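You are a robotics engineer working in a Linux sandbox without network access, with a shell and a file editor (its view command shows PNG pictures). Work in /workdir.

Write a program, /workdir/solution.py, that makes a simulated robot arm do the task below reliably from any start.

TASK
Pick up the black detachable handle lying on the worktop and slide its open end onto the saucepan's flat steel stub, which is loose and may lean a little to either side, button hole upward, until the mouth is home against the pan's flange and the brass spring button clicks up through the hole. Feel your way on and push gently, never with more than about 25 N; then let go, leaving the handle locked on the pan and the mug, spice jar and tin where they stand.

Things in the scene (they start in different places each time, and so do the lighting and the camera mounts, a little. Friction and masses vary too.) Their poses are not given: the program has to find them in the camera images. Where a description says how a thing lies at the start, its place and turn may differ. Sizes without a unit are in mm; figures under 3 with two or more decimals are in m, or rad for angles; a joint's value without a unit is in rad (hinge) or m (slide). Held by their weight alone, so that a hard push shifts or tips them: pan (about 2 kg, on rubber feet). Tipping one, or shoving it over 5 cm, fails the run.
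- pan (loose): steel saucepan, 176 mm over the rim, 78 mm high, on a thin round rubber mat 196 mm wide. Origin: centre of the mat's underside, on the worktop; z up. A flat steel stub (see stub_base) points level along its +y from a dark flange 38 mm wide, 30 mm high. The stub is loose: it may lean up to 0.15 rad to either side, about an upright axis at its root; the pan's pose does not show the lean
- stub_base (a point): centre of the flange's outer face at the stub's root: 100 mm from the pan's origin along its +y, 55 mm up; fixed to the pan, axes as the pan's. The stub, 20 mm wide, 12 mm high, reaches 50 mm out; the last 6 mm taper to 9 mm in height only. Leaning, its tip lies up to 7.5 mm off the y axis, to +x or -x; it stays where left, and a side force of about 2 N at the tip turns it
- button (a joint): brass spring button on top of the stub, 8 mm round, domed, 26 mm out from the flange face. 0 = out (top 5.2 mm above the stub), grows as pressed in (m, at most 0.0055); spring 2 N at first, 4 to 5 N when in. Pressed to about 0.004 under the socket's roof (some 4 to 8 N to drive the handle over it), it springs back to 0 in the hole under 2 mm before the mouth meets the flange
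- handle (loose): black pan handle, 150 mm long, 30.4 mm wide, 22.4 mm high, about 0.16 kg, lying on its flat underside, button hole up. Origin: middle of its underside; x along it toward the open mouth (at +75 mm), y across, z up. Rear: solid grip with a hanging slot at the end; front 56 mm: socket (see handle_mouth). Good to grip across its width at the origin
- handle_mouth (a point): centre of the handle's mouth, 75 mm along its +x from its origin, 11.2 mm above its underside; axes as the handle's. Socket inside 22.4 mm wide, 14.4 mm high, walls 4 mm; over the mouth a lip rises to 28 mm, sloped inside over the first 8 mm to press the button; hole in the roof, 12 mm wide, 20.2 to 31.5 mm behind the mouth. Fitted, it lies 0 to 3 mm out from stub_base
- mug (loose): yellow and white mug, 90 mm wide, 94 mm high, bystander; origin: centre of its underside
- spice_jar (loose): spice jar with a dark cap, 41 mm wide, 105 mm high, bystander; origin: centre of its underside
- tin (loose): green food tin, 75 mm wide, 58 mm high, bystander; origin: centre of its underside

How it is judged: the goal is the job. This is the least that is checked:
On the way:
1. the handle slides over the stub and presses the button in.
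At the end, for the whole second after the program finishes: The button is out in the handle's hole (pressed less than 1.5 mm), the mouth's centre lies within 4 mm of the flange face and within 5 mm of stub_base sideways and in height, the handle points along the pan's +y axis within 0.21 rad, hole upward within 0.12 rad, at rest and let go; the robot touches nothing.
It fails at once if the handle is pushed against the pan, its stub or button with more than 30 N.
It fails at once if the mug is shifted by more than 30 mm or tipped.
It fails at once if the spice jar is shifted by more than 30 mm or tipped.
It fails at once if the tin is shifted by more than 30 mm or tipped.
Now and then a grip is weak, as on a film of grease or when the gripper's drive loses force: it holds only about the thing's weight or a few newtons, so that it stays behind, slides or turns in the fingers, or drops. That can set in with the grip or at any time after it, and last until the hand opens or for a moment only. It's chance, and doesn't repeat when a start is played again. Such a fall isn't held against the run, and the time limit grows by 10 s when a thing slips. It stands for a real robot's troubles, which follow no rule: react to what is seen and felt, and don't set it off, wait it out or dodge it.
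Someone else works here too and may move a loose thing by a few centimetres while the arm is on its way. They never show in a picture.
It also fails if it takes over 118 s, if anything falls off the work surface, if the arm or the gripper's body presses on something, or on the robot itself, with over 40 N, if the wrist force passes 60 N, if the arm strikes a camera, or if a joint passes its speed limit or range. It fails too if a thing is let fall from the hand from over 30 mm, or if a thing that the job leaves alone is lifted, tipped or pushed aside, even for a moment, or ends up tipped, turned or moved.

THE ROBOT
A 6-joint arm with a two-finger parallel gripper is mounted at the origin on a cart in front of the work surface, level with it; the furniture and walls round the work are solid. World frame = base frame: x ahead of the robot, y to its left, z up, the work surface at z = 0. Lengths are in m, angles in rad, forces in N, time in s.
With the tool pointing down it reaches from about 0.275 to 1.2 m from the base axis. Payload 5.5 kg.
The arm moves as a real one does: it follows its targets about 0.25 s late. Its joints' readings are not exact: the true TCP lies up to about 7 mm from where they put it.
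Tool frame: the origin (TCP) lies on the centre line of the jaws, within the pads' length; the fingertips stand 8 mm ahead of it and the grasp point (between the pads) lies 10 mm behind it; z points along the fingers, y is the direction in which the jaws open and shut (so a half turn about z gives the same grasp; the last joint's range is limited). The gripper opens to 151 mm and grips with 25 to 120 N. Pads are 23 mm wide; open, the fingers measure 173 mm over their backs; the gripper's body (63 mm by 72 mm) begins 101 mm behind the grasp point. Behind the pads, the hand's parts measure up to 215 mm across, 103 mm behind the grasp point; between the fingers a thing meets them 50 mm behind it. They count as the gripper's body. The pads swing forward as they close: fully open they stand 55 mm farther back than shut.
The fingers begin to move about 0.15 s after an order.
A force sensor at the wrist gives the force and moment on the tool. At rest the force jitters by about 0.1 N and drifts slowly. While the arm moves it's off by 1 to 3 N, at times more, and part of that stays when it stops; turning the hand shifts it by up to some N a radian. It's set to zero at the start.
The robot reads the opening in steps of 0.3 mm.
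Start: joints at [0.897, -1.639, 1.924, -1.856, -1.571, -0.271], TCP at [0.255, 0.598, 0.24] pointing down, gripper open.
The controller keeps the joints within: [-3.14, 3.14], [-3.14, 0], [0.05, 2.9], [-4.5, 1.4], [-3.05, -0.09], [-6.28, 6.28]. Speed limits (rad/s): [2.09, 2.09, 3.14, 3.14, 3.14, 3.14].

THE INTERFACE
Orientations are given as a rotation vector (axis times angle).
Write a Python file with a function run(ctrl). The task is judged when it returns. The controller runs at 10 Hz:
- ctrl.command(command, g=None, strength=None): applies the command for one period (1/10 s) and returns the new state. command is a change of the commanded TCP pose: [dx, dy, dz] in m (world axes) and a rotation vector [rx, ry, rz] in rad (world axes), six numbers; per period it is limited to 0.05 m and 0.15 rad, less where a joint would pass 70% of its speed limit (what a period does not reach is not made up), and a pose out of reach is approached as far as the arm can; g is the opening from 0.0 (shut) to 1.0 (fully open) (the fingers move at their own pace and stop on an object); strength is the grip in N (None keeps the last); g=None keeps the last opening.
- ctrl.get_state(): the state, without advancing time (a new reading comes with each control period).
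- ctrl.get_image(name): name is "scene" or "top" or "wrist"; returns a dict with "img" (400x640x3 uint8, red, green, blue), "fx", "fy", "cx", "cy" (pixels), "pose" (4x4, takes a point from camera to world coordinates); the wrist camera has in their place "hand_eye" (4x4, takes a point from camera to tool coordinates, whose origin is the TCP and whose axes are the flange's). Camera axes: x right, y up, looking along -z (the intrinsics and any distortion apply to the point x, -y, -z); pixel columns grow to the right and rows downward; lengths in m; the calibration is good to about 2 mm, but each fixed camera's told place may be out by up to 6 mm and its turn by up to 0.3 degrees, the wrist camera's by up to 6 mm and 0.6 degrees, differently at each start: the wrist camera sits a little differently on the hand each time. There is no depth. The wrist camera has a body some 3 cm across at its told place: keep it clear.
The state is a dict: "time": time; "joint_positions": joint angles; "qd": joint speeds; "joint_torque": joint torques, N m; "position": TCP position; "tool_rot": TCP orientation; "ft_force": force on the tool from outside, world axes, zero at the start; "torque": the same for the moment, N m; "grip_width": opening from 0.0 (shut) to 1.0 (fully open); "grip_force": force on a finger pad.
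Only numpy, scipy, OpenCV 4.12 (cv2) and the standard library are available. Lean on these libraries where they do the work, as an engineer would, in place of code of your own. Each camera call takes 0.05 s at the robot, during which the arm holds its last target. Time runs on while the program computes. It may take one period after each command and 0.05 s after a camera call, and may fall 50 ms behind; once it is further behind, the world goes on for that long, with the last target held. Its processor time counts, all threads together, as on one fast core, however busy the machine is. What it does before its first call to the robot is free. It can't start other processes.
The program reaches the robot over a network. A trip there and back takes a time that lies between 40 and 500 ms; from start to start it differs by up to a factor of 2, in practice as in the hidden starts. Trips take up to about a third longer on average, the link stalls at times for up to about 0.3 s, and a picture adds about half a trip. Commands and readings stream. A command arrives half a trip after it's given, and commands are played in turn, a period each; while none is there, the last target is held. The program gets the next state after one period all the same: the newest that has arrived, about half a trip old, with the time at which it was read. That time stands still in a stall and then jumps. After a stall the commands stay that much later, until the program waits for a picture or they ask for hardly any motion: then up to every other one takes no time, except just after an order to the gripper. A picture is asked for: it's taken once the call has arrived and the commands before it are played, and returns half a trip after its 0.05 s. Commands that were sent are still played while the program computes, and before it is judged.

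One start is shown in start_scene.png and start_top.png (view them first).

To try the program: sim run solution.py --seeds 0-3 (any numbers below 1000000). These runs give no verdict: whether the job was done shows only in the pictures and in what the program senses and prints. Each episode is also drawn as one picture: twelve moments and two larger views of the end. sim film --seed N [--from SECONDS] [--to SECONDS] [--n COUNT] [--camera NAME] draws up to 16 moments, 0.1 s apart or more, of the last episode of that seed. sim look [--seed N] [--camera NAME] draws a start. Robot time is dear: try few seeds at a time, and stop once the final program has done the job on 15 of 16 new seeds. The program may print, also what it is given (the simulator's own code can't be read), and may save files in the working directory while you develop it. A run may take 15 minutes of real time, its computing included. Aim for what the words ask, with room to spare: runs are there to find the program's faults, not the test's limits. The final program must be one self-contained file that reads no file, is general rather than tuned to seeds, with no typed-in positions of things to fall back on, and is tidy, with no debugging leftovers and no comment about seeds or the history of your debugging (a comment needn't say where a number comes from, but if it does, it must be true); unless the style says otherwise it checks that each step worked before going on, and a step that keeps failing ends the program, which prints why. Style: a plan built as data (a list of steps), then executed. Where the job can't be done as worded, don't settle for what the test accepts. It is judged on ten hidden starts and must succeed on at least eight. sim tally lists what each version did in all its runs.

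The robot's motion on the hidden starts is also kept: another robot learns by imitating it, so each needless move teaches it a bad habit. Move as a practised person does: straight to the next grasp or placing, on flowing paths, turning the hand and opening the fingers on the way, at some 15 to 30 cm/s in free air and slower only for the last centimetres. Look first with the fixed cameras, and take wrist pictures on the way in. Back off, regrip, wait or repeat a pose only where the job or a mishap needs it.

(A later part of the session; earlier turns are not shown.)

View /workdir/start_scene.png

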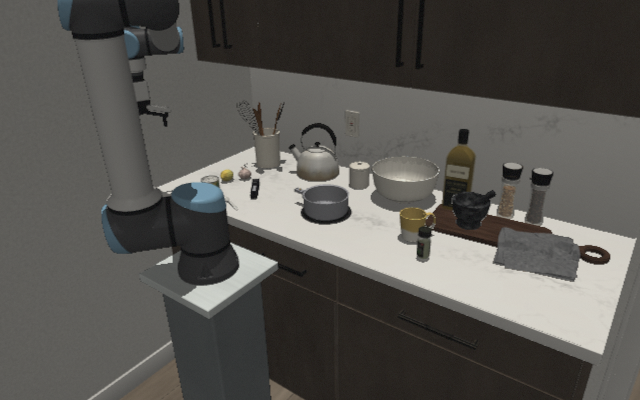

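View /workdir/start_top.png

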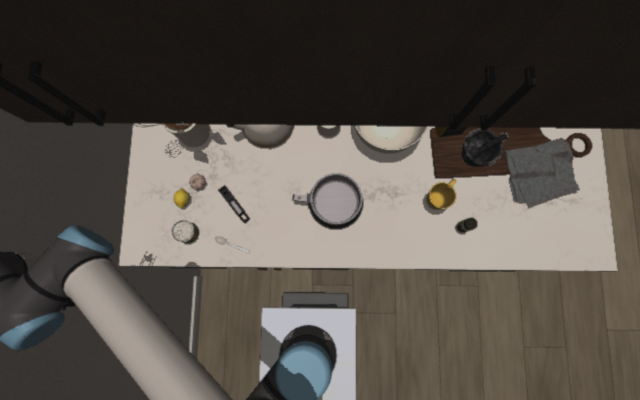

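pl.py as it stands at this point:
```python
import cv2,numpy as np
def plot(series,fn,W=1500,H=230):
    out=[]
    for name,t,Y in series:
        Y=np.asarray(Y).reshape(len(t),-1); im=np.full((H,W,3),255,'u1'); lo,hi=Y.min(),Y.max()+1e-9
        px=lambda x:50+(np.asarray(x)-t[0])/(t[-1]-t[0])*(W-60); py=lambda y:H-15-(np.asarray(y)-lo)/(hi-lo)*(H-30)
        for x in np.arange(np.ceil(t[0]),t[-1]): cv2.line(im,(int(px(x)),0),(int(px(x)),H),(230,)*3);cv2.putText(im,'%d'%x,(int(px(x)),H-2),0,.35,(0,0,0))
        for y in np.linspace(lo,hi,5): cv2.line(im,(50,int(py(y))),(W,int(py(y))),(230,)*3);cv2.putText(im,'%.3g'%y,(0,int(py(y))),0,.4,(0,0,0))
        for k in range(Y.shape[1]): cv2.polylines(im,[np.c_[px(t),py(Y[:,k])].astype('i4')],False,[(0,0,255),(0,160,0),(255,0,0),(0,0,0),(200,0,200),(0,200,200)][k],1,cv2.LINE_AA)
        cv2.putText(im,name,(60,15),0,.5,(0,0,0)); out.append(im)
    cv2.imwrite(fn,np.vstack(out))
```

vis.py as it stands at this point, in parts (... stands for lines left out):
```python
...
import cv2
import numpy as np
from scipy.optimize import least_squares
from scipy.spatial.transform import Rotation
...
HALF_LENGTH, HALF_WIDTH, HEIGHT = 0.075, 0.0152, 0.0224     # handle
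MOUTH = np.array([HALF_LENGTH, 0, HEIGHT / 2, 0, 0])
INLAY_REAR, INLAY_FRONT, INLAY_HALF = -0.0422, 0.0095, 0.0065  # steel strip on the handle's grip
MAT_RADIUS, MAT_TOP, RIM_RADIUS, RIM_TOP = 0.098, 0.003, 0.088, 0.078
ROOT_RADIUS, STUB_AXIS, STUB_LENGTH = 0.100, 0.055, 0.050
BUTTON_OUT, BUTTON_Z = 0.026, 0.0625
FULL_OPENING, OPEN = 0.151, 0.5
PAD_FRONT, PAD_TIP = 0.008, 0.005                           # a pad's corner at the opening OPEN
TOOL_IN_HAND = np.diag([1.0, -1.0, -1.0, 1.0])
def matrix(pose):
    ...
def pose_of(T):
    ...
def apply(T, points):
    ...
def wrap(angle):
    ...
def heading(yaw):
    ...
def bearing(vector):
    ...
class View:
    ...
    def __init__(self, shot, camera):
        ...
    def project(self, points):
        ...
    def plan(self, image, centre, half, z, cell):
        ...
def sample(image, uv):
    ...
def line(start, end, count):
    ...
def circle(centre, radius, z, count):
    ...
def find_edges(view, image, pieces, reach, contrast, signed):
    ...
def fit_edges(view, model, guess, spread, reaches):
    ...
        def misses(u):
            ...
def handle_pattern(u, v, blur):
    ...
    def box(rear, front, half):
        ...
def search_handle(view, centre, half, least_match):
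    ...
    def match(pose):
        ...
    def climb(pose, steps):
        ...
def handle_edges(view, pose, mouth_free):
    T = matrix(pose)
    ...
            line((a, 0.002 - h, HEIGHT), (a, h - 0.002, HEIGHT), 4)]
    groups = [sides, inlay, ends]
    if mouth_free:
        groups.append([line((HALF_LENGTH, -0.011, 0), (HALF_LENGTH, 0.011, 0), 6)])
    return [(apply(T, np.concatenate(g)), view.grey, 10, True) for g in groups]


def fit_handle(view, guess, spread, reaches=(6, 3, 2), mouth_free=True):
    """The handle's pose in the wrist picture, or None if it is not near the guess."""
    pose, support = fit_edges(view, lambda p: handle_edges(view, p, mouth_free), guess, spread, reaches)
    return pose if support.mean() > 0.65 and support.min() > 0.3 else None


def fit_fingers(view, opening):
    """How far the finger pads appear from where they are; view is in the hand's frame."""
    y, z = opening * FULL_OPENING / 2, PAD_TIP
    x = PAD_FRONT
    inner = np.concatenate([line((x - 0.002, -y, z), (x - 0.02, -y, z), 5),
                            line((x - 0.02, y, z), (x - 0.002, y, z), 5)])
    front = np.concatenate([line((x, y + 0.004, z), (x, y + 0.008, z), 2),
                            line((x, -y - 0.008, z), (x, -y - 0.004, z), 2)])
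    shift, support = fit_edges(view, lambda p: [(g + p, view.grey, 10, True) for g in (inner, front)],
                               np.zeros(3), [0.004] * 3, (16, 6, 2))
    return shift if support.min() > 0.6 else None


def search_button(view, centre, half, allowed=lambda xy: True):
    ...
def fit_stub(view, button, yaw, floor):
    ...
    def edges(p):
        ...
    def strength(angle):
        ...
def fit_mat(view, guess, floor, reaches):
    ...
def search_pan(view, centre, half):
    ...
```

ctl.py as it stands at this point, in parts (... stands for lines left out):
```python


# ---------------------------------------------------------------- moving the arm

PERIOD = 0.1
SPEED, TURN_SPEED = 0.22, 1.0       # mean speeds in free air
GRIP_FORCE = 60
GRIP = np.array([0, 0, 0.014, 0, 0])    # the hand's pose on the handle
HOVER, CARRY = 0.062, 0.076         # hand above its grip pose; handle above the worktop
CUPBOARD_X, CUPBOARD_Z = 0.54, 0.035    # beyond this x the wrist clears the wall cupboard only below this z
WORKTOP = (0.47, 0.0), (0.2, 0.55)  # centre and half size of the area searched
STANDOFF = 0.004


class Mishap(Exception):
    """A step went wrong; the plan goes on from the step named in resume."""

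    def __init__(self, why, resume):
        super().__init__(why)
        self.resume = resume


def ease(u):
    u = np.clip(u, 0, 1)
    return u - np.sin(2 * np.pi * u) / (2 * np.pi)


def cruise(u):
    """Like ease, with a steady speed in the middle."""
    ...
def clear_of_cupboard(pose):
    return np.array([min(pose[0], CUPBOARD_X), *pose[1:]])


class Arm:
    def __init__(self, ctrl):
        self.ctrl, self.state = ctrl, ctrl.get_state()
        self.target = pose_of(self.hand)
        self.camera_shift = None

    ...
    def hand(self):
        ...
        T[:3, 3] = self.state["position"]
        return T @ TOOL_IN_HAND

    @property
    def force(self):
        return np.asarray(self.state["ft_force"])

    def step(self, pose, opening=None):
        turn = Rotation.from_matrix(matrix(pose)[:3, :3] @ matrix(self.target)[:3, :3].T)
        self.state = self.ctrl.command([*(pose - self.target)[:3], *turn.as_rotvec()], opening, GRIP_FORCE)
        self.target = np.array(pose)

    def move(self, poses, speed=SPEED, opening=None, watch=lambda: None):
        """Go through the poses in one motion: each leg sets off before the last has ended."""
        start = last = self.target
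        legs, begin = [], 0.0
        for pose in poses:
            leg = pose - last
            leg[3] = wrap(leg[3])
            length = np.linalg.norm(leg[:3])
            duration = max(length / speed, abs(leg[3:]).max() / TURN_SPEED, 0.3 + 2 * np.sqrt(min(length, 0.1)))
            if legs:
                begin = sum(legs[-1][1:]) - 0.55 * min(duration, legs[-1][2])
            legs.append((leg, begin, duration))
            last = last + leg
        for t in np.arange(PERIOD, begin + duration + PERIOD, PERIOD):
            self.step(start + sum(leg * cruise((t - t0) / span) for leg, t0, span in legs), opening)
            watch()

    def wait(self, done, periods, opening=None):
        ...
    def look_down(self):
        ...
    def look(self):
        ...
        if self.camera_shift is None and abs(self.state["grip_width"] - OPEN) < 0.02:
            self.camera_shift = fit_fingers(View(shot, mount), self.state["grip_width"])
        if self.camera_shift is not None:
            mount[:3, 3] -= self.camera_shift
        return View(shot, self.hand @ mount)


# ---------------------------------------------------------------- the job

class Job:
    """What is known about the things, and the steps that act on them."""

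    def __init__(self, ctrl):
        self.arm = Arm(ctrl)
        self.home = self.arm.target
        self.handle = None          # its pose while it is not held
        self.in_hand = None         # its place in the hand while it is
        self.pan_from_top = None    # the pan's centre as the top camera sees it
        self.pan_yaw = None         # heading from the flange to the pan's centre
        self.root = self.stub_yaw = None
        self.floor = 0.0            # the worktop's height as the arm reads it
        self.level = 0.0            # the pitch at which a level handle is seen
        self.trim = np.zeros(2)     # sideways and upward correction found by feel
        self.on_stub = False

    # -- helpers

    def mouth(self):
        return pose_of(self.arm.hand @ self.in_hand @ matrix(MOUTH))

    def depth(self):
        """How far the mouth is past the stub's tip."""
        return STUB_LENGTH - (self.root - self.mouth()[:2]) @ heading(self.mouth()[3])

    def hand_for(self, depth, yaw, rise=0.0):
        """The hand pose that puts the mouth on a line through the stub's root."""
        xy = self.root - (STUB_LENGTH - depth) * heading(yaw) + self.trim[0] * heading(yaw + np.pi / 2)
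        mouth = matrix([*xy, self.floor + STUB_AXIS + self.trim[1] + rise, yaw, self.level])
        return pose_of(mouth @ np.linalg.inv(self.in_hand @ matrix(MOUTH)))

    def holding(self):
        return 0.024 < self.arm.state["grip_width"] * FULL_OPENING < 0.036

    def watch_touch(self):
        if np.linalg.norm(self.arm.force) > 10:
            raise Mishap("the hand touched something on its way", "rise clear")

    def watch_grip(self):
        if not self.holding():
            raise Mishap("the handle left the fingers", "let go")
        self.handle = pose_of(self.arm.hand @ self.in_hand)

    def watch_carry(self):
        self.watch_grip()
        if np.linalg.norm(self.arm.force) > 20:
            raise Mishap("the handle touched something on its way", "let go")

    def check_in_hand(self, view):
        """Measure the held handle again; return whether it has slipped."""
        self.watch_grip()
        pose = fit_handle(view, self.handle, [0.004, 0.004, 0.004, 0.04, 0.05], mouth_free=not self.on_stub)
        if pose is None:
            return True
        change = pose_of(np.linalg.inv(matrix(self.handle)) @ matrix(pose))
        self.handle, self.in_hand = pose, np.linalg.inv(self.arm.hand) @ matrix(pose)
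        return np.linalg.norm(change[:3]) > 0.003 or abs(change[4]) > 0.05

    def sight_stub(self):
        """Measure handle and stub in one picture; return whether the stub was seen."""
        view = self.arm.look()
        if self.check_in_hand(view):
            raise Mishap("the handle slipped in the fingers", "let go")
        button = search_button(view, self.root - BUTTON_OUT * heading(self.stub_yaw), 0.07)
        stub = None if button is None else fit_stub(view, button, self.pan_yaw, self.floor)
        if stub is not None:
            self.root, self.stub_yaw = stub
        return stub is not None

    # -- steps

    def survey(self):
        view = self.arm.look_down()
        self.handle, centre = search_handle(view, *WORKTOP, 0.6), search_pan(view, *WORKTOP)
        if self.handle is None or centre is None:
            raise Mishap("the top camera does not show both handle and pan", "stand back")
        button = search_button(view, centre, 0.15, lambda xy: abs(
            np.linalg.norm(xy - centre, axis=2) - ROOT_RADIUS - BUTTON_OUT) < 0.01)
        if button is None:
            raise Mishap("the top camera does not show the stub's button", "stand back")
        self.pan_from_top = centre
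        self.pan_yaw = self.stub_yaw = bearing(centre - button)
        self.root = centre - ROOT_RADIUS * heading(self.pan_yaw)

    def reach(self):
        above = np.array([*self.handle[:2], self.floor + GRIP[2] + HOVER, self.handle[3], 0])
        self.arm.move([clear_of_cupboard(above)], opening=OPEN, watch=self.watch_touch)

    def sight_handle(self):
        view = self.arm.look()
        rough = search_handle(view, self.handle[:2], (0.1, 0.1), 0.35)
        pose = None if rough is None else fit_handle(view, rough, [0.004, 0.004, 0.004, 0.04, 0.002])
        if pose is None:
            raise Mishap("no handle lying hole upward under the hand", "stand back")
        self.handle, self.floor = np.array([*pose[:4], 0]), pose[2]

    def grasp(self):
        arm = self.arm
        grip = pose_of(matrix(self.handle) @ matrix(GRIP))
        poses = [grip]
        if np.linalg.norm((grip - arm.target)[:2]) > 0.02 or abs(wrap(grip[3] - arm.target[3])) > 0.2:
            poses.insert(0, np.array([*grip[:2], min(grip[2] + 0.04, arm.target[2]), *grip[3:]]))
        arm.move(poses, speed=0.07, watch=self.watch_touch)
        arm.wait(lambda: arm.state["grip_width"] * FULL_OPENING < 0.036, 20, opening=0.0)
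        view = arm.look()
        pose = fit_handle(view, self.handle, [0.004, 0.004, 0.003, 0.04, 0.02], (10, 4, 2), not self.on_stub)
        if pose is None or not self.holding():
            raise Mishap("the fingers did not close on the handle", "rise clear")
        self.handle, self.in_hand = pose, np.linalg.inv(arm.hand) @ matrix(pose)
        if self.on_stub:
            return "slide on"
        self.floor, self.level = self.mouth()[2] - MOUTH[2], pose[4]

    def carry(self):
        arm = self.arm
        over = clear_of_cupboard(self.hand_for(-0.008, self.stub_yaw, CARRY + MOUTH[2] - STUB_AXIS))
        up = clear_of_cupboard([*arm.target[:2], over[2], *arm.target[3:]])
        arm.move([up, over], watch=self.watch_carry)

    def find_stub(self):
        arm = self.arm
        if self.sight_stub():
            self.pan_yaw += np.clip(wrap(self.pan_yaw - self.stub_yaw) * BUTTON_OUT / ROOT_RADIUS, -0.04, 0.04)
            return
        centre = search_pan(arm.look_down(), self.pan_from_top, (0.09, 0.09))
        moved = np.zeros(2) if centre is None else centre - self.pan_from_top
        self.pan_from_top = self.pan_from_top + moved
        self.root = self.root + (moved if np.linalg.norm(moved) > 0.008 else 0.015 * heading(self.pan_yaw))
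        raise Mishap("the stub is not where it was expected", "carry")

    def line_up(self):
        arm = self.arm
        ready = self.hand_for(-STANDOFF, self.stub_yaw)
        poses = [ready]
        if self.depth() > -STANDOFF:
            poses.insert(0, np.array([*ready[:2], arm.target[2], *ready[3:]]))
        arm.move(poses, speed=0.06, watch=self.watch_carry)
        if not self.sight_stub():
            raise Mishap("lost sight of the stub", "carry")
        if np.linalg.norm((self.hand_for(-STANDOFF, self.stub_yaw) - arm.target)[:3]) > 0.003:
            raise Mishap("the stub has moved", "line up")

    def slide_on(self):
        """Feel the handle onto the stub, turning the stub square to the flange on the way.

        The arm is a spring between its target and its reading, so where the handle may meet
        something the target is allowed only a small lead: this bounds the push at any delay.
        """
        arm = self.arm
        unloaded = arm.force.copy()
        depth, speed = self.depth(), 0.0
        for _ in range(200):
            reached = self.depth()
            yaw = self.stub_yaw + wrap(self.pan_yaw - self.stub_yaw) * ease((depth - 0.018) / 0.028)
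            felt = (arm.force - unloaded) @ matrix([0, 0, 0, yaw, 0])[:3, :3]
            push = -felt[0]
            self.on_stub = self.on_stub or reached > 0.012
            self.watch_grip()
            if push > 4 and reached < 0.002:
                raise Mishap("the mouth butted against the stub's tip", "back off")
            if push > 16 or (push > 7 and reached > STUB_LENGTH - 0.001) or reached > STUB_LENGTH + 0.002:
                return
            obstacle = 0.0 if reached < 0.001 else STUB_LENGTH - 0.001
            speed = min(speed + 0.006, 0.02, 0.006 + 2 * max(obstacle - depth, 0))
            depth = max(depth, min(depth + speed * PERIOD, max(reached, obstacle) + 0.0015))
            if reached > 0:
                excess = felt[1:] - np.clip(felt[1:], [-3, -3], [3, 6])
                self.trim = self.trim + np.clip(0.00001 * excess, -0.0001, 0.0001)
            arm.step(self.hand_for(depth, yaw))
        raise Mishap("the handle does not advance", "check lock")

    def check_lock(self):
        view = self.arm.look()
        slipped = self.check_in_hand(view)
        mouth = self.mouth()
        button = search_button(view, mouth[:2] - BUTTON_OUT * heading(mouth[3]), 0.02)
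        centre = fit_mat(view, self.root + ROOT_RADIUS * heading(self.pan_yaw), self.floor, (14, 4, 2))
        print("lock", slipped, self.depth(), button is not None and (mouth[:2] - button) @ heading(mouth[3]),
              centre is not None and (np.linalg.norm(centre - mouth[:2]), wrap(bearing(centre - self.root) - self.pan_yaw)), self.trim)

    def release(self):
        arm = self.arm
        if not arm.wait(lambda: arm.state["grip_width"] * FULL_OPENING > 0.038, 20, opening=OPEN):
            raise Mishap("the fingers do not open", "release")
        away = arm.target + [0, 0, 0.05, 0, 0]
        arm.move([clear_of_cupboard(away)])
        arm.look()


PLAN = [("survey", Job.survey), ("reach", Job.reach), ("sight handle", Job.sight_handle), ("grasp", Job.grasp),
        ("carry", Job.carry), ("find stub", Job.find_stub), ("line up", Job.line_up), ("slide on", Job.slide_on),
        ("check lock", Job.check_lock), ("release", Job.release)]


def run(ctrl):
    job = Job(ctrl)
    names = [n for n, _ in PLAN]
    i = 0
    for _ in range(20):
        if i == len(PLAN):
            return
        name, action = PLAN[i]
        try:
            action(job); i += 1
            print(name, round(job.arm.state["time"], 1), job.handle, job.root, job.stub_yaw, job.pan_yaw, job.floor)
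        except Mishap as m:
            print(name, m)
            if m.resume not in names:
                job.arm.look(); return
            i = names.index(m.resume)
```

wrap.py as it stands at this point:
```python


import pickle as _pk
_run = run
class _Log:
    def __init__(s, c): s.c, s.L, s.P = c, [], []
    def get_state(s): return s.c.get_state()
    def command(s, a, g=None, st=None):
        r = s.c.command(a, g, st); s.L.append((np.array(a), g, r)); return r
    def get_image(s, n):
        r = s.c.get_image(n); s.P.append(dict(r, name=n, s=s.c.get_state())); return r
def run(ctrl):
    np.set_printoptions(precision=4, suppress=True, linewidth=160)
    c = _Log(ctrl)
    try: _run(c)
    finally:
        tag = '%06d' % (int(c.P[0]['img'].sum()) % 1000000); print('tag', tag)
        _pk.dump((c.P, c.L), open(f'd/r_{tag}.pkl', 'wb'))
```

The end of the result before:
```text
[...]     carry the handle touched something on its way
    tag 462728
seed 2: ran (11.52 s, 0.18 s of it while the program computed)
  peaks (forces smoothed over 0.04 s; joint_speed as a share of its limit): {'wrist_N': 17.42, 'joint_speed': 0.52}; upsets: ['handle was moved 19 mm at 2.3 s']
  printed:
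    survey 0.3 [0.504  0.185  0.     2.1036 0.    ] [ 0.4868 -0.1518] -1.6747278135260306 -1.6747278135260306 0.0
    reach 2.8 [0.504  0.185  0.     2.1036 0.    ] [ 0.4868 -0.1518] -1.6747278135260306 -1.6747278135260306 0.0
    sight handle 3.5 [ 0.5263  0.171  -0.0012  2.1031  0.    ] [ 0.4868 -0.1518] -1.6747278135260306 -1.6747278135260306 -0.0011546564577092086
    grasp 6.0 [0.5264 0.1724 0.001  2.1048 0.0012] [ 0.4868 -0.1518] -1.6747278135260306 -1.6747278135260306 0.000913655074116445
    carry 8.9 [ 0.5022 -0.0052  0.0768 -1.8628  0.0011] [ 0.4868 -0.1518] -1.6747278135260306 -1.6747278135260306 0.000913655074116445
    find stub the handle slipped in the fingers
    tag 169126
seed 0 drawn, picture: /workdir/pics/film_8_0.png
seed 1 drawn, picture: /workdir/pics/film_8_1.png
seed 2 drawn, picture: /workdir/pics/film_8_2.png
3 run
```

```bash
cd /workdir; cat > show.py <<'E'
import sys,pickle,cv2,numpy as np
from pl import plot
from scipy.spatial.transform import Rotation as R
P,L=pickle.load(open(f'd/r_{sys.argv[1]}.pkl','rb'))
t0=float(sys.argv[2]) if len(sys.argv)>2 else 0; t1=float(sys.argv[3]) if len(sys.argv)>3 else 999
I=[]
for p in P:
    if p['name']=='wrist' and t0<=p['s']['time']<=t1:
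        i=(255*(p['img'][:,170:545,::-1]/255)**.7).astype('u1').copy(); cv2.putText(i,'%.1f'%p['s']['time'],(5,20),0,.6,(0,0,255)); I.append(i)
I=I[-8:]; I+=[np.zeros((400,375,3),'u1')]*(-len(I)%4)
cmd=P[0]['s']['position']+np.cumsum([a[:3] for a,g,s in L],0)
k=[i for i,l in enumerate(L) if t0<=l[2]['time']<=t1]; S=[L[i][2] for i in k]; cmd=cmd[k]
t=np.array([s['time'] for s in S]); Rm=[R.from_rotvec(s['tool_rot']).as_matrix()@np.diag([1,-1,-1]) for s in S]
pos=np.array([s['position'] for s in S])
plot([('F hand',t,[s['ft_force']@r for s,r in zip(S,Rm)]),('M hand',t,[s['torque']@r for s,r in zip(S,Rm)]),('pos mm',t,(pos-pos[-1])*1e3),('lead mm',t,np.clip([(c-p)@r*1e3 for c,p,r in zip(cmd,pos,Rm)],-12,12)),('w,gf',t,[[s['grip_width']*151,s['grip_force']] for s in S])],'m0.png',H=170)
cv2.imwrite('m.png',np.vstack([np.hstack(I[i:i+4]) for i in range(0,len(I),4)]+[cv2.imread('m0.png')]))
E
python3 show.py 169126
```

View /workdir/m.png

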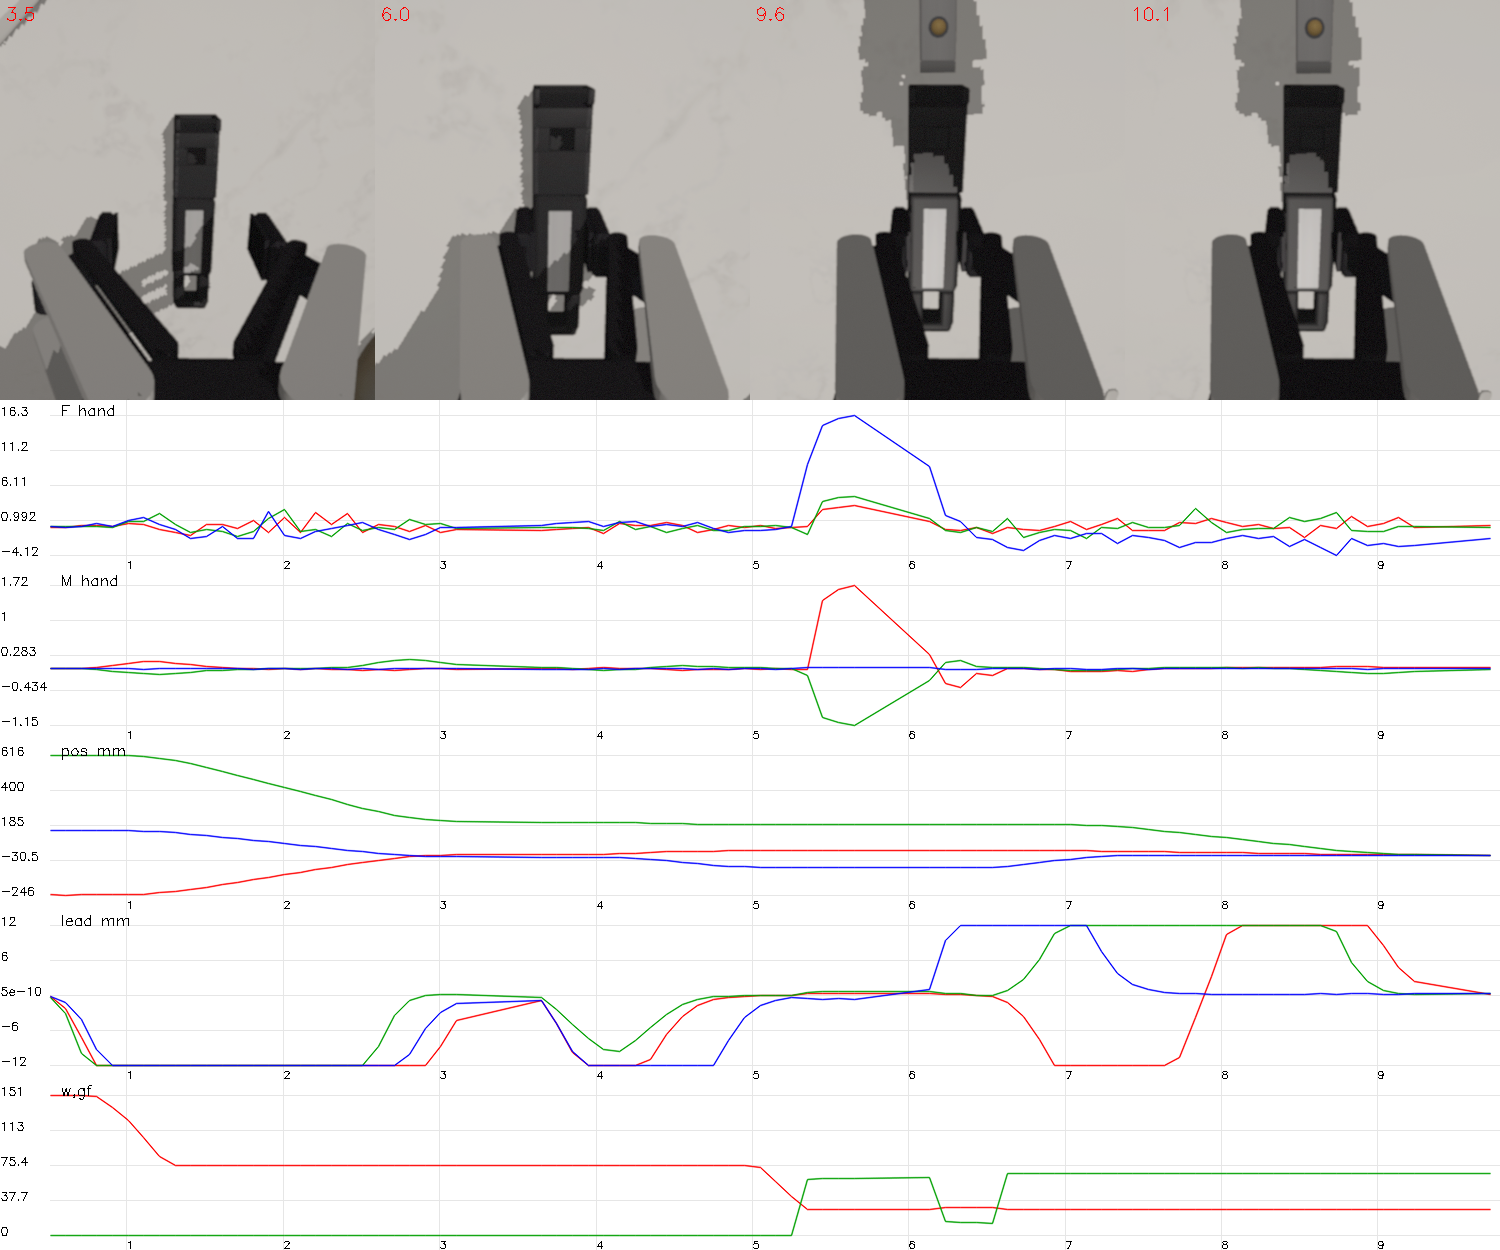

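```bash
cd /workdir; cat > t4.py <<'E'
from vis import *
import vis,pickle,sys
np.set_printoptions(precision=4,suppress=True,linewidth=150)
P,L=pickle.load(open(f'd/r_{sys.argv[1]}.pkl','rb'))
W=[p for p in P if p['name']=='wrist']
p=W[0]; he=TOOL_IN_HAND@p['hand_eye']; sh=fit_fingers(View(p,he),p['s']['grip_width']); he[:3,3]-=sh; print(sh)
for p in W[1:]:
    v=View(p,he); print(p['s']['time'],fit_edges(v,lambda p:handle_edges(v,p,True),[0,0,-.014,0,0],[.004,.004,.004,.04,.05],(6,3,2)))
for a,g,s in L:
    if 5.2<s['time']<7: print(round(s['time'],2),s['position'],s['grip_width']*151,s['grip_force'],s['ft_force'])
E
python3 t4.py 169126
```

```text
[-0.0008 -0.0023 -0.0003]
6.0333 (array([ 0.0015, -0.0002, -0.0125,  0.0018, -0.0001]), array([1., 1., 1., 1.]))
9.6167 (array([ 0.0014, -0.0004, -0.016 , -0.001 ,  0.0054]), array([1., 1., 1., 1.]))
10.1083 (array([ 0.0014, -0.0004, -0.016 , -0.001 ,  0.0055]), array([1., 1., 1., 1.]))
5.25 [0.5262 0.171  0.0133] 41.06739389920425 0.0 [ 0.1503 -0.0099  0.0251]
5.35 [0.5268 0.171  0.0135] 27.657632625994697 60.14496445655823 [0.9575 0.6974 9.0699]
5.45 [0.5269 0.171  0.0136] 27.657632625994697 61.15585694674322 [-4.4297  0.2941 14.83  ]
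5.55 [0.5269 0.171  0.0135] 27.657632625994697 61.296245298149756 [-5.1736  0.2293 15.8863]
5.65 [0.5269 0.171  0.0136] 27.657632625994697 61.36058930643571 [-5.4355  0.3573 16.3373]
6.13 [0.5269 0.171  0.0134] 27.657632625994697 61.424195766448975 [-1.398   0.0537  8.7565]
6.23 [0.5265 0.171  0.0131] 29.89259283819629 14.71808597445488 [ 0.5978 -0.0817  1.6292]
6.33 [0.5265 0.171  0.013 ] 29.89259283819629 13.890411704778671 [ 0.959  -0.0676  0.7705]
6.43 [0.5262 0.171  0.0133] 29.89259283819629 13.6200450360775 [ 0.2173 -0.0739 -1.5272]
6.53 [0.526  0.171  0.0155] 29.89259283819629 12.76446282863617 [ 1.1242 -0.4419 -1.86  ]
6.63 [0.526  0.171  0.0212] 27.0988925729443 65.84607124328613 [-0.9289 -0.6852 -3.0833]
6.73 [0.5261 0.171  0.0302] 27.0988925729443 65.84663987159729 [ 1.5461  0.3811 -3.5279]
6.83 [0.5263 0.1709 0.0411] 27.0988925729443 65.85049510002136 [ 0.9992 -0.0768 -1.9412]
6.93 [0.5263 0.1705 0.0529] 27.0988925729443 65.85345983505249 [ 0.3162  0.2838 -1.237 ]
```

```bash
cd /workdir; python3 - <<'E'
s=open('vis.py').read()
a=s.index("def fit_handle"); b=s.index("def fit_fingers")
s=s[:a]+'''def fit_handle(view, guesses, pitch_spread, mouth_free=True):
    """The handle's pose in the wrist picture, or None if it is not near one of the guesses."""
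    def edges(pose):
        return handle_edges(view, pose, mouth_free)

    def strength(pose):
        return sum(find_edges(view, image, pieces, 3, 30, signed)[2].mean()
                   for pieces, image, _, signed in edges(pose))

    for guess in sorted(guesses, key=strength, reverse=True)[:3]:
        pose, support = fit_edges(view, edges, guess, [0.004, 0.004, 0.004, 0.04, pitch_spread], (7, 3, 2))
        if support.mean() > 0.75 and support.min() > 0.55:
            return pose
    return None


'''+s[b:]
open('vis.py','w').write(s)

s=open('ctl.py').read()
s=s[:s.index("# ---------------------------------------------------------------- the job")]
s=s.replace('''def ease(u):
    u = np.clip(u, 0, 1)
    return u - np.sin(2 * np.pi * u) / (2 * np.pi)


def cruise(u):
    """Like ease, with a steady speed in the middle."""''','''def ease(u):
    """From 0 to 1 with a smooth start and stop and a steady speed between."""''').replace("cruise(","ease(")
s=s.replace("GRIP_FORCE = 60\n","SOFT_GRIP, FIRM_GRIP = 25, 60       # the pads swing down as they squeeze, so they first close softly\n")
s=s.replace("opening, GRIP_FORCE)","opening, self.strength)").replace("self.camera_shift = None\n","self.strength, self.camera_shift = SOFT_GRIP, None\n")
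s=s.replace("0.54, 0.035 ","0.545, 0.038")
s=s.replace('''    return np.array([min(pose[0], CUPBOARD_X), *pose[1:]])
''','''    return np.array([min(pose[0], CUPBOARD_X), *pose[1:]])


def under_cupboard(pose):
    """The waypoint, if one is needed, on the way down to or up from a low pose."""
    needed = pose[0] > CUPBOARD_X + 0.003 and pose[2] < CUPBOARD_Z
    return [np.array([CUPBOARD_X, pose[1], CUPBOARD_Z, *pose[3:]])] if needed else []
''')
s=s.replace('''            leg[3] = wrap(leg[3])
''','''            leg[3] = wrap(leg[3])
            last_joint = self.state["joint_positions"][5] - (last[3] + leg[3] - start[3])
            if abs(last_joint) > 5.6 and abs(leg[3]) > 0.5:
                leg[3] += 2 * np.pi * np.sign(last_joint)
''')
s=s.replace('''    def step(self, pose''','''    @property
    def gap(self):
        return self.state["grip_width"] * FULL_OPENING

    def step(self, pose''')
s+='''# ---------------------------------------------------------------- the job

class Job:
    """What is known about the things, and the steps that act on them."""

    def __init__(self, ctrl):
        self.arm = Arm(ctrl)
        self.home = self.arm.target
        self.handle = None          # its last known pose
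        self.in_hand = None         # its place in the hand
        self.on_stub = False
        self.pan_from_top = None    # the pan's centre as the top camera sees it
        self.pan_yaw = None         # heading from the flange to the pan's centre
        self.root = None            # x, y of the stub's root
        self.stub_yaw = None        # heading from the stub's tip to its root
        self.floor = 0.0            # the worktop's height as the arm reads it
        self.level = 0.0            # the pitch at which a level handle is seen
        self.trim = np.zeros(2)     # sideways and upward correction found by feel

    # -- what is known

    def mouth(self):
        return pose_of(matrix(self.handle) @ matrix(MOUTH))

    def depth(self):
        """How far the mouth is past the stub's tip."""
        mouth = self.mouth()
        return STUB_LENGTH - (self.root - mouth[:2]) @ heading(mouth[3])

    def handle_at(self, depth, yaw, pitch=0.0):
        """The handle's pose with its mouth at this depth on a line through the stub's root."""
        xy = self.root - (STUB_LENGTH - depth) * heading(yaw) + self.trim[0] * heading(yaw + np.pi / 2)
        mouth = matrix([*xy, self.floor + STUB_AXIS + self.trim[1], yaw, self.level + pitch])
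        return pose_of(mouth @ matrix(-MOUTH))

    def hand_at(self, depth, yaw):
        return pose_of(matrix(self.handle_at(depth, yaw)) @ np.linalg.inv(self.in_hand))

    def holding(self):
        return 0.024 < self.arm.gap < 0.036

    # -- watching and measuring

    def watch_touch(self):
        if np.linalg.norm(self.arm.force) > 10:
            raise Mishap("the hand touched something on its way", "rise clear")

    def watch_grip(self):
        if not self.holding():
            raise Mishap("the handle left the fingers", "let go")
        self.handle = pose_of(self.arm.hand @ self.in_hand)

    def watch_carry(self):
        self.watch_grip()
        if np.linalg.norm(self.arm.force) > 20:
            raise Mishap("the handle touched something on its way", "set down")

    def find_on_stub(self, view):
        """Update the pose of the handle that sits on the stub, however deep and however it sags."""
        yaw = self.handle[3]
        pose = fit_handle(view, [self.handle], 0.05, mouth_free=False)
        if pose is None:
            guesses = [self.handle_at(depth, yaw, pitch) for depth in np.arange(0.008, 0.052, 0.003)
                       for pitch in (0, -0.08, -0.16, -0.24, -0.32)]
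            pose = fit_handle(view, guesses, 0.05, mouth_free=False)
        if pose is not None:
            self.handle = pose
        return pose is not None

    def note_slip(self, pose):
        """Take the held handle's measured pose; return how far its mouth has moved in the hand."""
        before, self.in_hand = self.in_hand, np.linalg.inv(self.arm.hand) @ matrix(pose)
        self.handle = pose
        return np.linalg.norm(apply(self.in_hand, MOUTH[:3]) - apply(before, MOUTH[:3]))

    def sight_stub(self, slip_allowed):
        """Measure handle and stub in one picture; return whether the stub was seen."""
        view = self.arm.look()
        self.watch_grip()
        pose = fit_handle(view, [self.handle], 0.05)
        if pose is None or self.note_slip(pose) > slip_allowed:
            raise Mishap("the handle slipped in the fingers", "set down")
        button = search_button(view, self.root - BUTTON_OUT * heading(self.stub_yaw), 0.07)
        stub = None if button is None else fit_stub(view, button, self.pan_yaw, self.floor)
        if stub is not None:
            self.root, self.stub_yaw = stub
        return stub is not None

    def locked(self, view):
        """Whether the button shows in the handle's hole, far enough back to have sprung up."""
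        mouth = self.mouth()
        button = search_button(view, mouth[:2] - BUTTON_OUT * heading(mouth[3]), 0.02)
        print("   lock", self.depth(), button is not None and (mouth[:2] - button) @ heading(mouth[3]), self.trim)
        return button is not None and abs((mouth[:2] - button) @ heading(mouth[3]) - BUTTON_OUT) < 0.0015

    # -- the steps of the job

    def survey(self):
        view = self.arm.look_down()
        self.handle, centre = search_handle(view, *WORKTOP, 0.6), search_pan(view, *WORKTOP)
        if self.handle is None or centre is None:
            raise Mishap("the top camera does not show both handle and pan", "stand back")
        button = search_button(view, centre, 0.15, lambda xy: abs(
            np.linalg.norm(xy - centre, axis=2) - ROOT_RADIUS - BUTTON_OUT) < 0.01)
        if button is None:
            raise Mishap("the top camera does not show the stub's button", "stand back")
        self.pan_from_top, self.button_from_top = centre, button - centre
        self.pan_yaw = self.stub_yaw = bearing(centre - button)
        self.root = centre - ROOT_RADIUS * heading(self.pan_yaw)

    def reach(self):
        above = np.array([*self.handle[:2], self.floor + GRIP[2] + HOVER, self.handle[3], 0])
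        self.arm.move([clear_of_cupboard(above)], opening=OPEN, watch=self.watch_touch)

    def sight_handle(self):
        view = self.arm.look()
        if self.on_stub:
            self.on_stub = self.find_on_stub(view) and self.depth() > 0.005
            if not self.on_stub:
                raise Mishap("the handle is no longer on the stub", "rise clear")
            return
        rough = search_handle(view, self.handle[:2], (0.1, 0.1), 0.35)
        pose = None if rough is None else fit_handle(view, [rough], 0.002)
        if pose is None:
            raise Mishap("no handle lies hole upward under the hand", "stand back")
        self.handle, self.floor = np.array([*pose[:4], 0]), pose[2]
        off = self.handle - self.arm.target
        room = 0.01 + 0.6 * (self.arm.target[2] - self.floor - GRIP[2])
        if np.linalg.norm((clear_of_cupboard(self.handle) - self.arm.target)[:2]) > room or abs(wrap(off[3])) > 0.35:
            raise Mishap("the handle lies well to one side", "rise clear")

    def grasp(self):
        arm = self.arm
        grip = pose_of(matrix(self.handle) @ matrix(GRIP))
        via = under_cupboard(grip) if arm.target[2] > CUPBOARD_Z and not self.on_stub else []
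        arm.move([*via, grip], speed=0.07, watch=self.watch_touch)
        arm.strength = SOFT_GRIP
        arm.wait(lambda: arm.gap < 0.036, 20, opening=0.0)
        pose = fit_handle(arm.look(), [self.handle], 0.02, mouth_free=not self.on_stub)
        if pose is None or not self.holding():
            raise Mishap("the fingers did not close on the handle", "rise clear")
        self.handle, self.in_hand = pose, np.linalg.inv(arm.hand) @ matrix(pose)
        if self.on_stub:
            return "level"
        self.floor, self.level = self.mouth()[2] - MOUTH[2], pose[4]

    def carry(self):
        """Lift the handle and bring it over the stub's tip, high enough to miss a pan that was moved."""
        arm = self.arm
        over = clear_of_cupboard(self.hand_at(-0.008, self.stub_yaw) + [0, 0, CARRY + MOUTH[2] - STUB_AXIS, 0, 0])
        poses = [arm.target]
        if arm.target[2] < over[2] - 0.01:
            spine = apply(matrix(self.handle), np.linspace(-MOUTH[:3], MOUTH[:3], 9))
            along, aside, _ = apply(np.linalg.inv(matrix([*self.root, 0, self.pan_yaw, 0])), spine).T
            under = max(along[abs(aside) < 0.035] + STUB_LENGTH + 0.01, default=0)
            if under > 0 and self.handle[2] < self.floor + 0.01:
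                poses.append(arm.target + [*-(under + 0.02) * heading(self.pan_yaw), 0.01, 0, 0])
            poses += under_cupboard(poses[-1])
            poses.append(clear_of_cupboard([*poses[-1][:2], over[2], *poses[-1][3:]]))

        def watch():
            self.watch_carry()
            if self.handle[2] > self.floor + 0.001:
                arm.strength = FIRM_GRIP

        arm.move([*poses[1:], over], watch=watch)

    def find_stub(self):
        if self.sight_stub(slip_allowed=0.006):
            self.pan_yaw = bearing(-self.button_from_top - BUTTON_OUT * heading(self.stub_yaw))
            return
        centre = search_pan(self.arm.look_down(), self.pan_from_top, (0.09, 0.09))
        moved = np.zeros(2) if centre is None else centre - self.pan_from_top
        self.pan_from_top = self.pan_from_top + moved
        self.root = self.root + (moved if np.linalg.norm(moved) > 0.008 else 0.015 * heading(self.pan_yaw))
        raise Mishap("the stub is not where it was expected", "carry")

    def line_up(self):
        arm = self.arm
        ready = self.hand_at(-STANDOFF, self.stub_yaw)
        poses = [ready]
        if self.depth() > -0.001 and arm.target[2] > ready[2] + 0.01:
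            poses.insert(0, np.array([*ready[:2], arm.target[2], *ready[3:]]))
        arm.move(poses, speed=0.06, watch=self.watch_carry)
        if not self.sight_stub(slip_allowed=0.002):
            raise Mishap("lost sight of the stub", "carry")
        if np.linalg.norm((self.hand_at(-STANDOFF, self.stub_yaw) - arm.target)[:3]) > 0.003:
            raise Mishap("the stub has moved", "line up")
        self.unloaded = arm.force.copy(), np.array(arm.state["torque"])

    def slide_on(self):
        """Feel the handle onto the stub, turning the stub square to the flange on the way.

        The arm is a spring between its target and its reading, so where the handle may meet
        something the target is allowed only a small lead: this bounds the push at any delay.
        """
        arm = self.arm
        depth, speed = self.depth(), 0.0
        turn_from = max(depth, 0.018)
        for _ in range(150):
            self.watch_grip()
            reached = self.depth()
            self.on_stub = self.on_stub or reached > 0.012
            felt = (arm.force - self.unloaded[0]) @ arm.hand[:3, :3]
            push = -felt[0]
            if push > 4 and reached < 0.002 or push > 10 and not self.on_stub:
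                raise Mishap("the mouth butted against the stub's tip", "back off")
            if push > 16 or push > 8 and reached > STUB_LENGTH - 0.001 or reached > STUB_LENGTH + 0.002:
                return
            obstacle = 0.0 if reached < 0.001 else STUB_LENGTH - 0.001
            speed = min(speed + 0.006, 0.02, 0.006 + 2 * max(obstacle - depth, 0))
            depth = max(depth, min(depth + speed * PERIOD, max(reached, obstacle) + LEAD))
            if reached > 0:
                excess = felt[1:] - np.clip(felt[1:], [-3, -3], [3, 6])
                self.trim = self.trim + np.clip(0.00001 * excess, -0.0001, 0.0001)
            share = ease((depth - turn_from) / max(0.046 - turn_from, 0.001))
            arm.step(self.hand_at(depth, self.stub_yaw + share * wrap(self.pan_yaw - self.stub_yaw)))
        raise Mishap("the handle does not advance", "check lock")

    def check_lock(self):
        view = self.arm.look()
        self.watch_grip()
        if not self.find_on_stub(view):
            raise Mishap("the handle does not lie as it should", "let go")
        slip = self.note_slip(self.handle)
        centre = fit_mat(view, self.root + ROOT_RADIUS * heading(self.pan_yaw), self.floor, (14, 4, 2))
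        print("   slip", slip, centre is not None and (np.linalg.norm(centre - self.mouth()[:2]), wrap(bearing(centre - self.root) - self.pan_yaw)))
        if self.locked(view):
            return
        if slip > 0.003:
            raise Mishap("the handle slid in the fingers before it was home", "let go")
        if centre is not None:
            self.pan_yaw = bearing(centre - self.root)
            self.root = centre - ROOT_RADIUS * heading(self.pan_yaw)
        raise Mishap("the button has not come up in the hole", "level")

    def release(self):
        arm = self.arm
        if not arm.wait(lambda: arm.gap > 0.036, 20, opening=OPEN):
            raise Mishap("the fingers do not open", "release")
        arm.move([clear_of_cupboard(arm.target + [0, 0, 0.04, 0, 0])])
        view = arm.look()
        if not (self.find_on_stub(view) and self.locked(view)):
            raise Mishap("the handle did not stay locked", "sight handle")

    # -- the steps that put a mishap right

    def stand_back(self):
        self.rise_clear()
        self.arm.move([self.home])

    def rise_clear(self):
        arm = self.arm
        arm.wait(lambda: arm.gap > 0.05, 20, opening=OPEN)
        height = self.floor + GRIP[2] + HOVER
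        if arm.target[2] < height - 0.005:
            arm.move([*under_cupboard(arm.target), clear_of_cupboard([*arm.target[:2], height, arm.target[3], 0])])

    def set_down(self):
        """Lay the handle on the worktop, clear of the stub, to take a new hold."""
        arm = self.arm
        back = arm.target - [*np.clip(self.depth() + 0.04, 0, 0.06) * heading(self.pan_yaw), 0, 0, 0]
        down = np.array([*back[:2], self.floor + GRIP[2], back[3], 0])
        arm.move([back, down + [0, 0, 0.012, 0, 0]], speed=0.1, watch=self.watch_grip)
        while arm.force[2] < 3 and arm.target[2] > down[2]:
            arm.step(arm.target - [0, 0, 0.001, 0, 0])
            self.watch_grip()

    def let_go(self):
        arm = self.arm
        dropped = not self.holding() and not self.on_stub
        arm.wait(lambda: arm.gap > 0.07, 20, opening=OPEN)
        if dropped:
            return "rise clear"

    def back_off(self):
        """Shift the aim away from the wall that met the stub, which the moment shows."""
        arm = self.arm
        felt = (arm.force - self.unloaded[0]) @ arm.hand[:3, :3]
        moment = arm.state["torque"][2] - self.unloaded[1][2] - HALF_LENGTH * felt[1]
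        side = moment / max(-felt[0], 1)
        print("   side", side, felt)
        self.trim = self.trim + ([0.0008 * np.sign(side), 0] if abs(side) > 0.006 else [0, -0.0012])

    def level_handle(self):
        """Bring a handle that is part way on back into line with the stub."""
        depth = min(self.depth(), STUB_LENGTH - 0.004)
        self.stub_yaw = self.pan_yaw if depth > 0.04 else self.handle[3]
        self.arm.move([self.hand_at(depth, self.stub_yaw)], speed=0.02, watch=self.watch_grip)
        self.arm.strength = FIRM_GRIP


# Each step: its name, what it does, and the step that follows unless it names another.
PLAN = [
    ("survey", Job.survey, "reach"),
    ("reach", Job.reach, "sight handle"),
    ("sight handle", Job.sight_handle, "grasp"),
    ("grasp", Job.grasp, "carry"),
    ("carry", Job.carry, "find stub"),
    ("find stub", Job.find_stub, "line up"),
    ("line up", Job.line_up, "slide on"),
    ("slide on", Job.slide_on, "check lock"),
    ("check lock", Job.check_lock, "release"),
    ("release", Job.release, None),
    # reached only after a mishap
    ("stand back", Job.stand_back, "survey"),
    ("rise clear", Job.rise_clear, "reach"),
    ("set down", Job.set_down, "let go"),
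    ("let go", Job.let_go, "sight handle"),
    ("back off", Job.back_off, "line up"),
    ("level", Job.level_handle, "slide on"),
]
MOST_FAILURES = 4


def run(ctrl):
    job = Job(ctrl)
    steps = {name: (action, following) for name, action, following in PLAN}
    failures = dict.fromkeys(steps, 0)
    name = PLAN[0][0]
    while name is not None:
        action, following = steps[name]
        try:
            name = action(job) or following
        except Mishap as mishap:
            failures[name] += 1
            print(f"{job.arm.state['time']:.1f} s, {name}: {mishap}")
            if failures[name] >= MOST_FAILURES:
                print(f"Giving up: '{name}' failed {MOST_FAILURES} times.")
                return
            name = mishap.resume
    print("The handle is locked on the pan.")
'''
s=s.replace("STANDOFF = 0.004\n","STANDOFF, LEAD = 0.004, 0.0015\n")
open('ctl.py','w').write(s)
s=open('wrap.py').read()
s=s.replace("_run = run\n","""_run = run
def _tr(n,f):
    def g(j):
        r=f(j)
        if n in('sight handle','grasp','find stub','line up','slide on','level'): print('  ',n,round(j.arm.state['time'],1),j.handle if n in('sight handle','grasp') else pose_of(j.in_hand),j.root,np.array([j.stub_yaw,j.pan_yaw,j.floor]),j.arm.camera_shift if n=='sight handle' else '')
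        return r
    return g
PLAN=[(n,_tr(n,f),x) for n,f,x in PLAN]
""")
open('wrap.py','w').write(s)
E
cat vis.py ctl.py wrap.py > dev.py; sim run dev.py --seeds 0,1,2
```

```text
seed 0: ran (21.55 s, 0.17 s of it while the program computed)
  peaks (forces smoothed over 0.04 s; joint_speed as a share of its limit): {'wrist_N': 14.0, 'joint_speed': 0.58}
  printed:
       sight handle 3.5 [0.5087 0.3003 0.0003 1.7071 0.    ] [ 0.501  -0.2493] [-1.6968 -1.6968  0.0003] [-0.     -0.0022  0.0012]
       grasp 6.2 [ 0.5094  0.3015  0.002   1.7113 -0.0059] [ 0.501  -0.2493] [-1.6968 -1.6968  0.0024] 
       find stub 10.4 [ 0.0011 -0.0005 -0.0134  0.0001  0.0055] [ 0.5025 -0.2469] [-1.634  -1.713   0.0024] 
       line up 12.0 [ 0.0011 -0.0005 -0.0134  0.0003  0.0064] [ 0.5021 -0.2465] [-1.6233 -1.713   0.0024] 
       slide on 16.9 [ 0.0011 -0.0005 -0.0134  0.0003  0.0064] [ 0.5021 -0.2465] [-1.6233 -1.713   0.0024] 
       slip 0.0006732399744519645 (np.float64(0.10163208533917199), np.float64(0.009021739052712086))
       lock 0.049436061194669194 0.025990928495633905 [-0.  0.]
       lock 0.04878133542540561 0.025772063118954403 [-0.  0.]
    The handle is locked on the pan.
    tag 886655
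seed 1: ran (25.69 s, 0.33 s of it while the program computed)
  peaks (forces smoothed over 0.04 s; joint_speed as a share of its limit): {'wrist_N': 14.35, 'joint_speed': 0.53}
  printed:
       sight handle 3.6 [0.4959 0.1535 0.001  2.5288 0.    ] [ 0.4749 -0.1567] [-1.3979 -1.3979  0.001 ] [0.0008 0.0032 0.0003]
       grasp 6.2 [ 0.4956  0.1543  0.0021  2.5296 -0.0041] [ 0.4749 -0.1567] [-1.3979 -1.3979  0.0024] 
    10.1 s, find stub: the stub is not where it was expected
       find stub 11.5 [ 0.0008 -0.0003 -0.0142  0.0009  0.003 ] [ 0.4799 -0.1625] [-1.4462 -1.3853  0.0024] 
    13.2 s, line up: the stub has moved
    14.4 s, line up: the stub has moved
    15.6 s, line up: the stub has moved
       line up 16.9 [ 0.001  -0.0003 -0.0138  0.0014  0.0013] [ 0.4801 -0.1622] [-1.4379 -1.3853  0.0024] 
       slide on 21.6 [ 0.001  -0.0003 -0.0138  0.0014  0.0013] [ 0.4801 -0.1622] [-1.4379 -1.3853  0.0024] 
       slip 0.0008218664094876011 (np.float64(0.10139661819437279), np.float64(-0.004813170901391217))
       lock 0.04908348536494046 0.025982319523347716 [0. 0.]
       lock 0.04791910609914357 0.02496313439475087 [0. 0.]
    The handle is locked on the pan.
    tag 462728
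seed 2: ran (19.58 s, 0.48 s of it while the program computed)
  peaks (forces smoothed over 0.04 s; joint_speed as a share of its limit): {'wrist_N': 13.38, 'joint_speed': 0.52}; upsets: ['handle was moved 19 mm at 2.4 s']
  printed:
       sight handle 3.6 [ 0.5262  0.171  -0.0011  2.1029  0.    ] [ 0.4868 -0.1518] [-1.6747 -1.6747 -0.0011] [-0.0008 -0.0023 -0.0003]
       grasp 6.2 [0.5263 0.1722 0.0008 2.1047 0.0012] [ 0.4868 -0.1518] [-1.6747 -1.6747  0.0007] 
       find stub 9.8 [ 0.0012 -0.0004 -0.0128  0.0008  0.0019] [ 0.4847 -0.1496] [-1.666  -1.677   0.0007] 
       line up 11.1 [ 0.0013 -0.0004 -0.0127  0.0009 -0.0021] [ 0.4843 -0.1494] [-1.6688 -1.677   0.0007] 
       slide on 15.5 [ 0.0013 -0.0004 -0.0127  0.0009 -0.0021] [ 0.4843 -0.1494] [-1.6688 -1.677   0.0007] 
       slip 0.0020288580728497147 (np.float64(0.10210474266461447), np.float64(-0.014253853955089824))
       lock 0.04864754173696178 0.025342729554904003 [0. 0.]
       lock 0.05010355947875659 0.027212132968352603 [0. 0.]
    The handle is locked on the pan.
    tag 169126
seed 0 drawn, picture: /workdir/pics/film_11_0.png
seed 1 drawn, picture: /workdir/pics/film_11_1.png
seed 2 drawn, picture: /workdir/pics/film_11_2.png
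3 run
```

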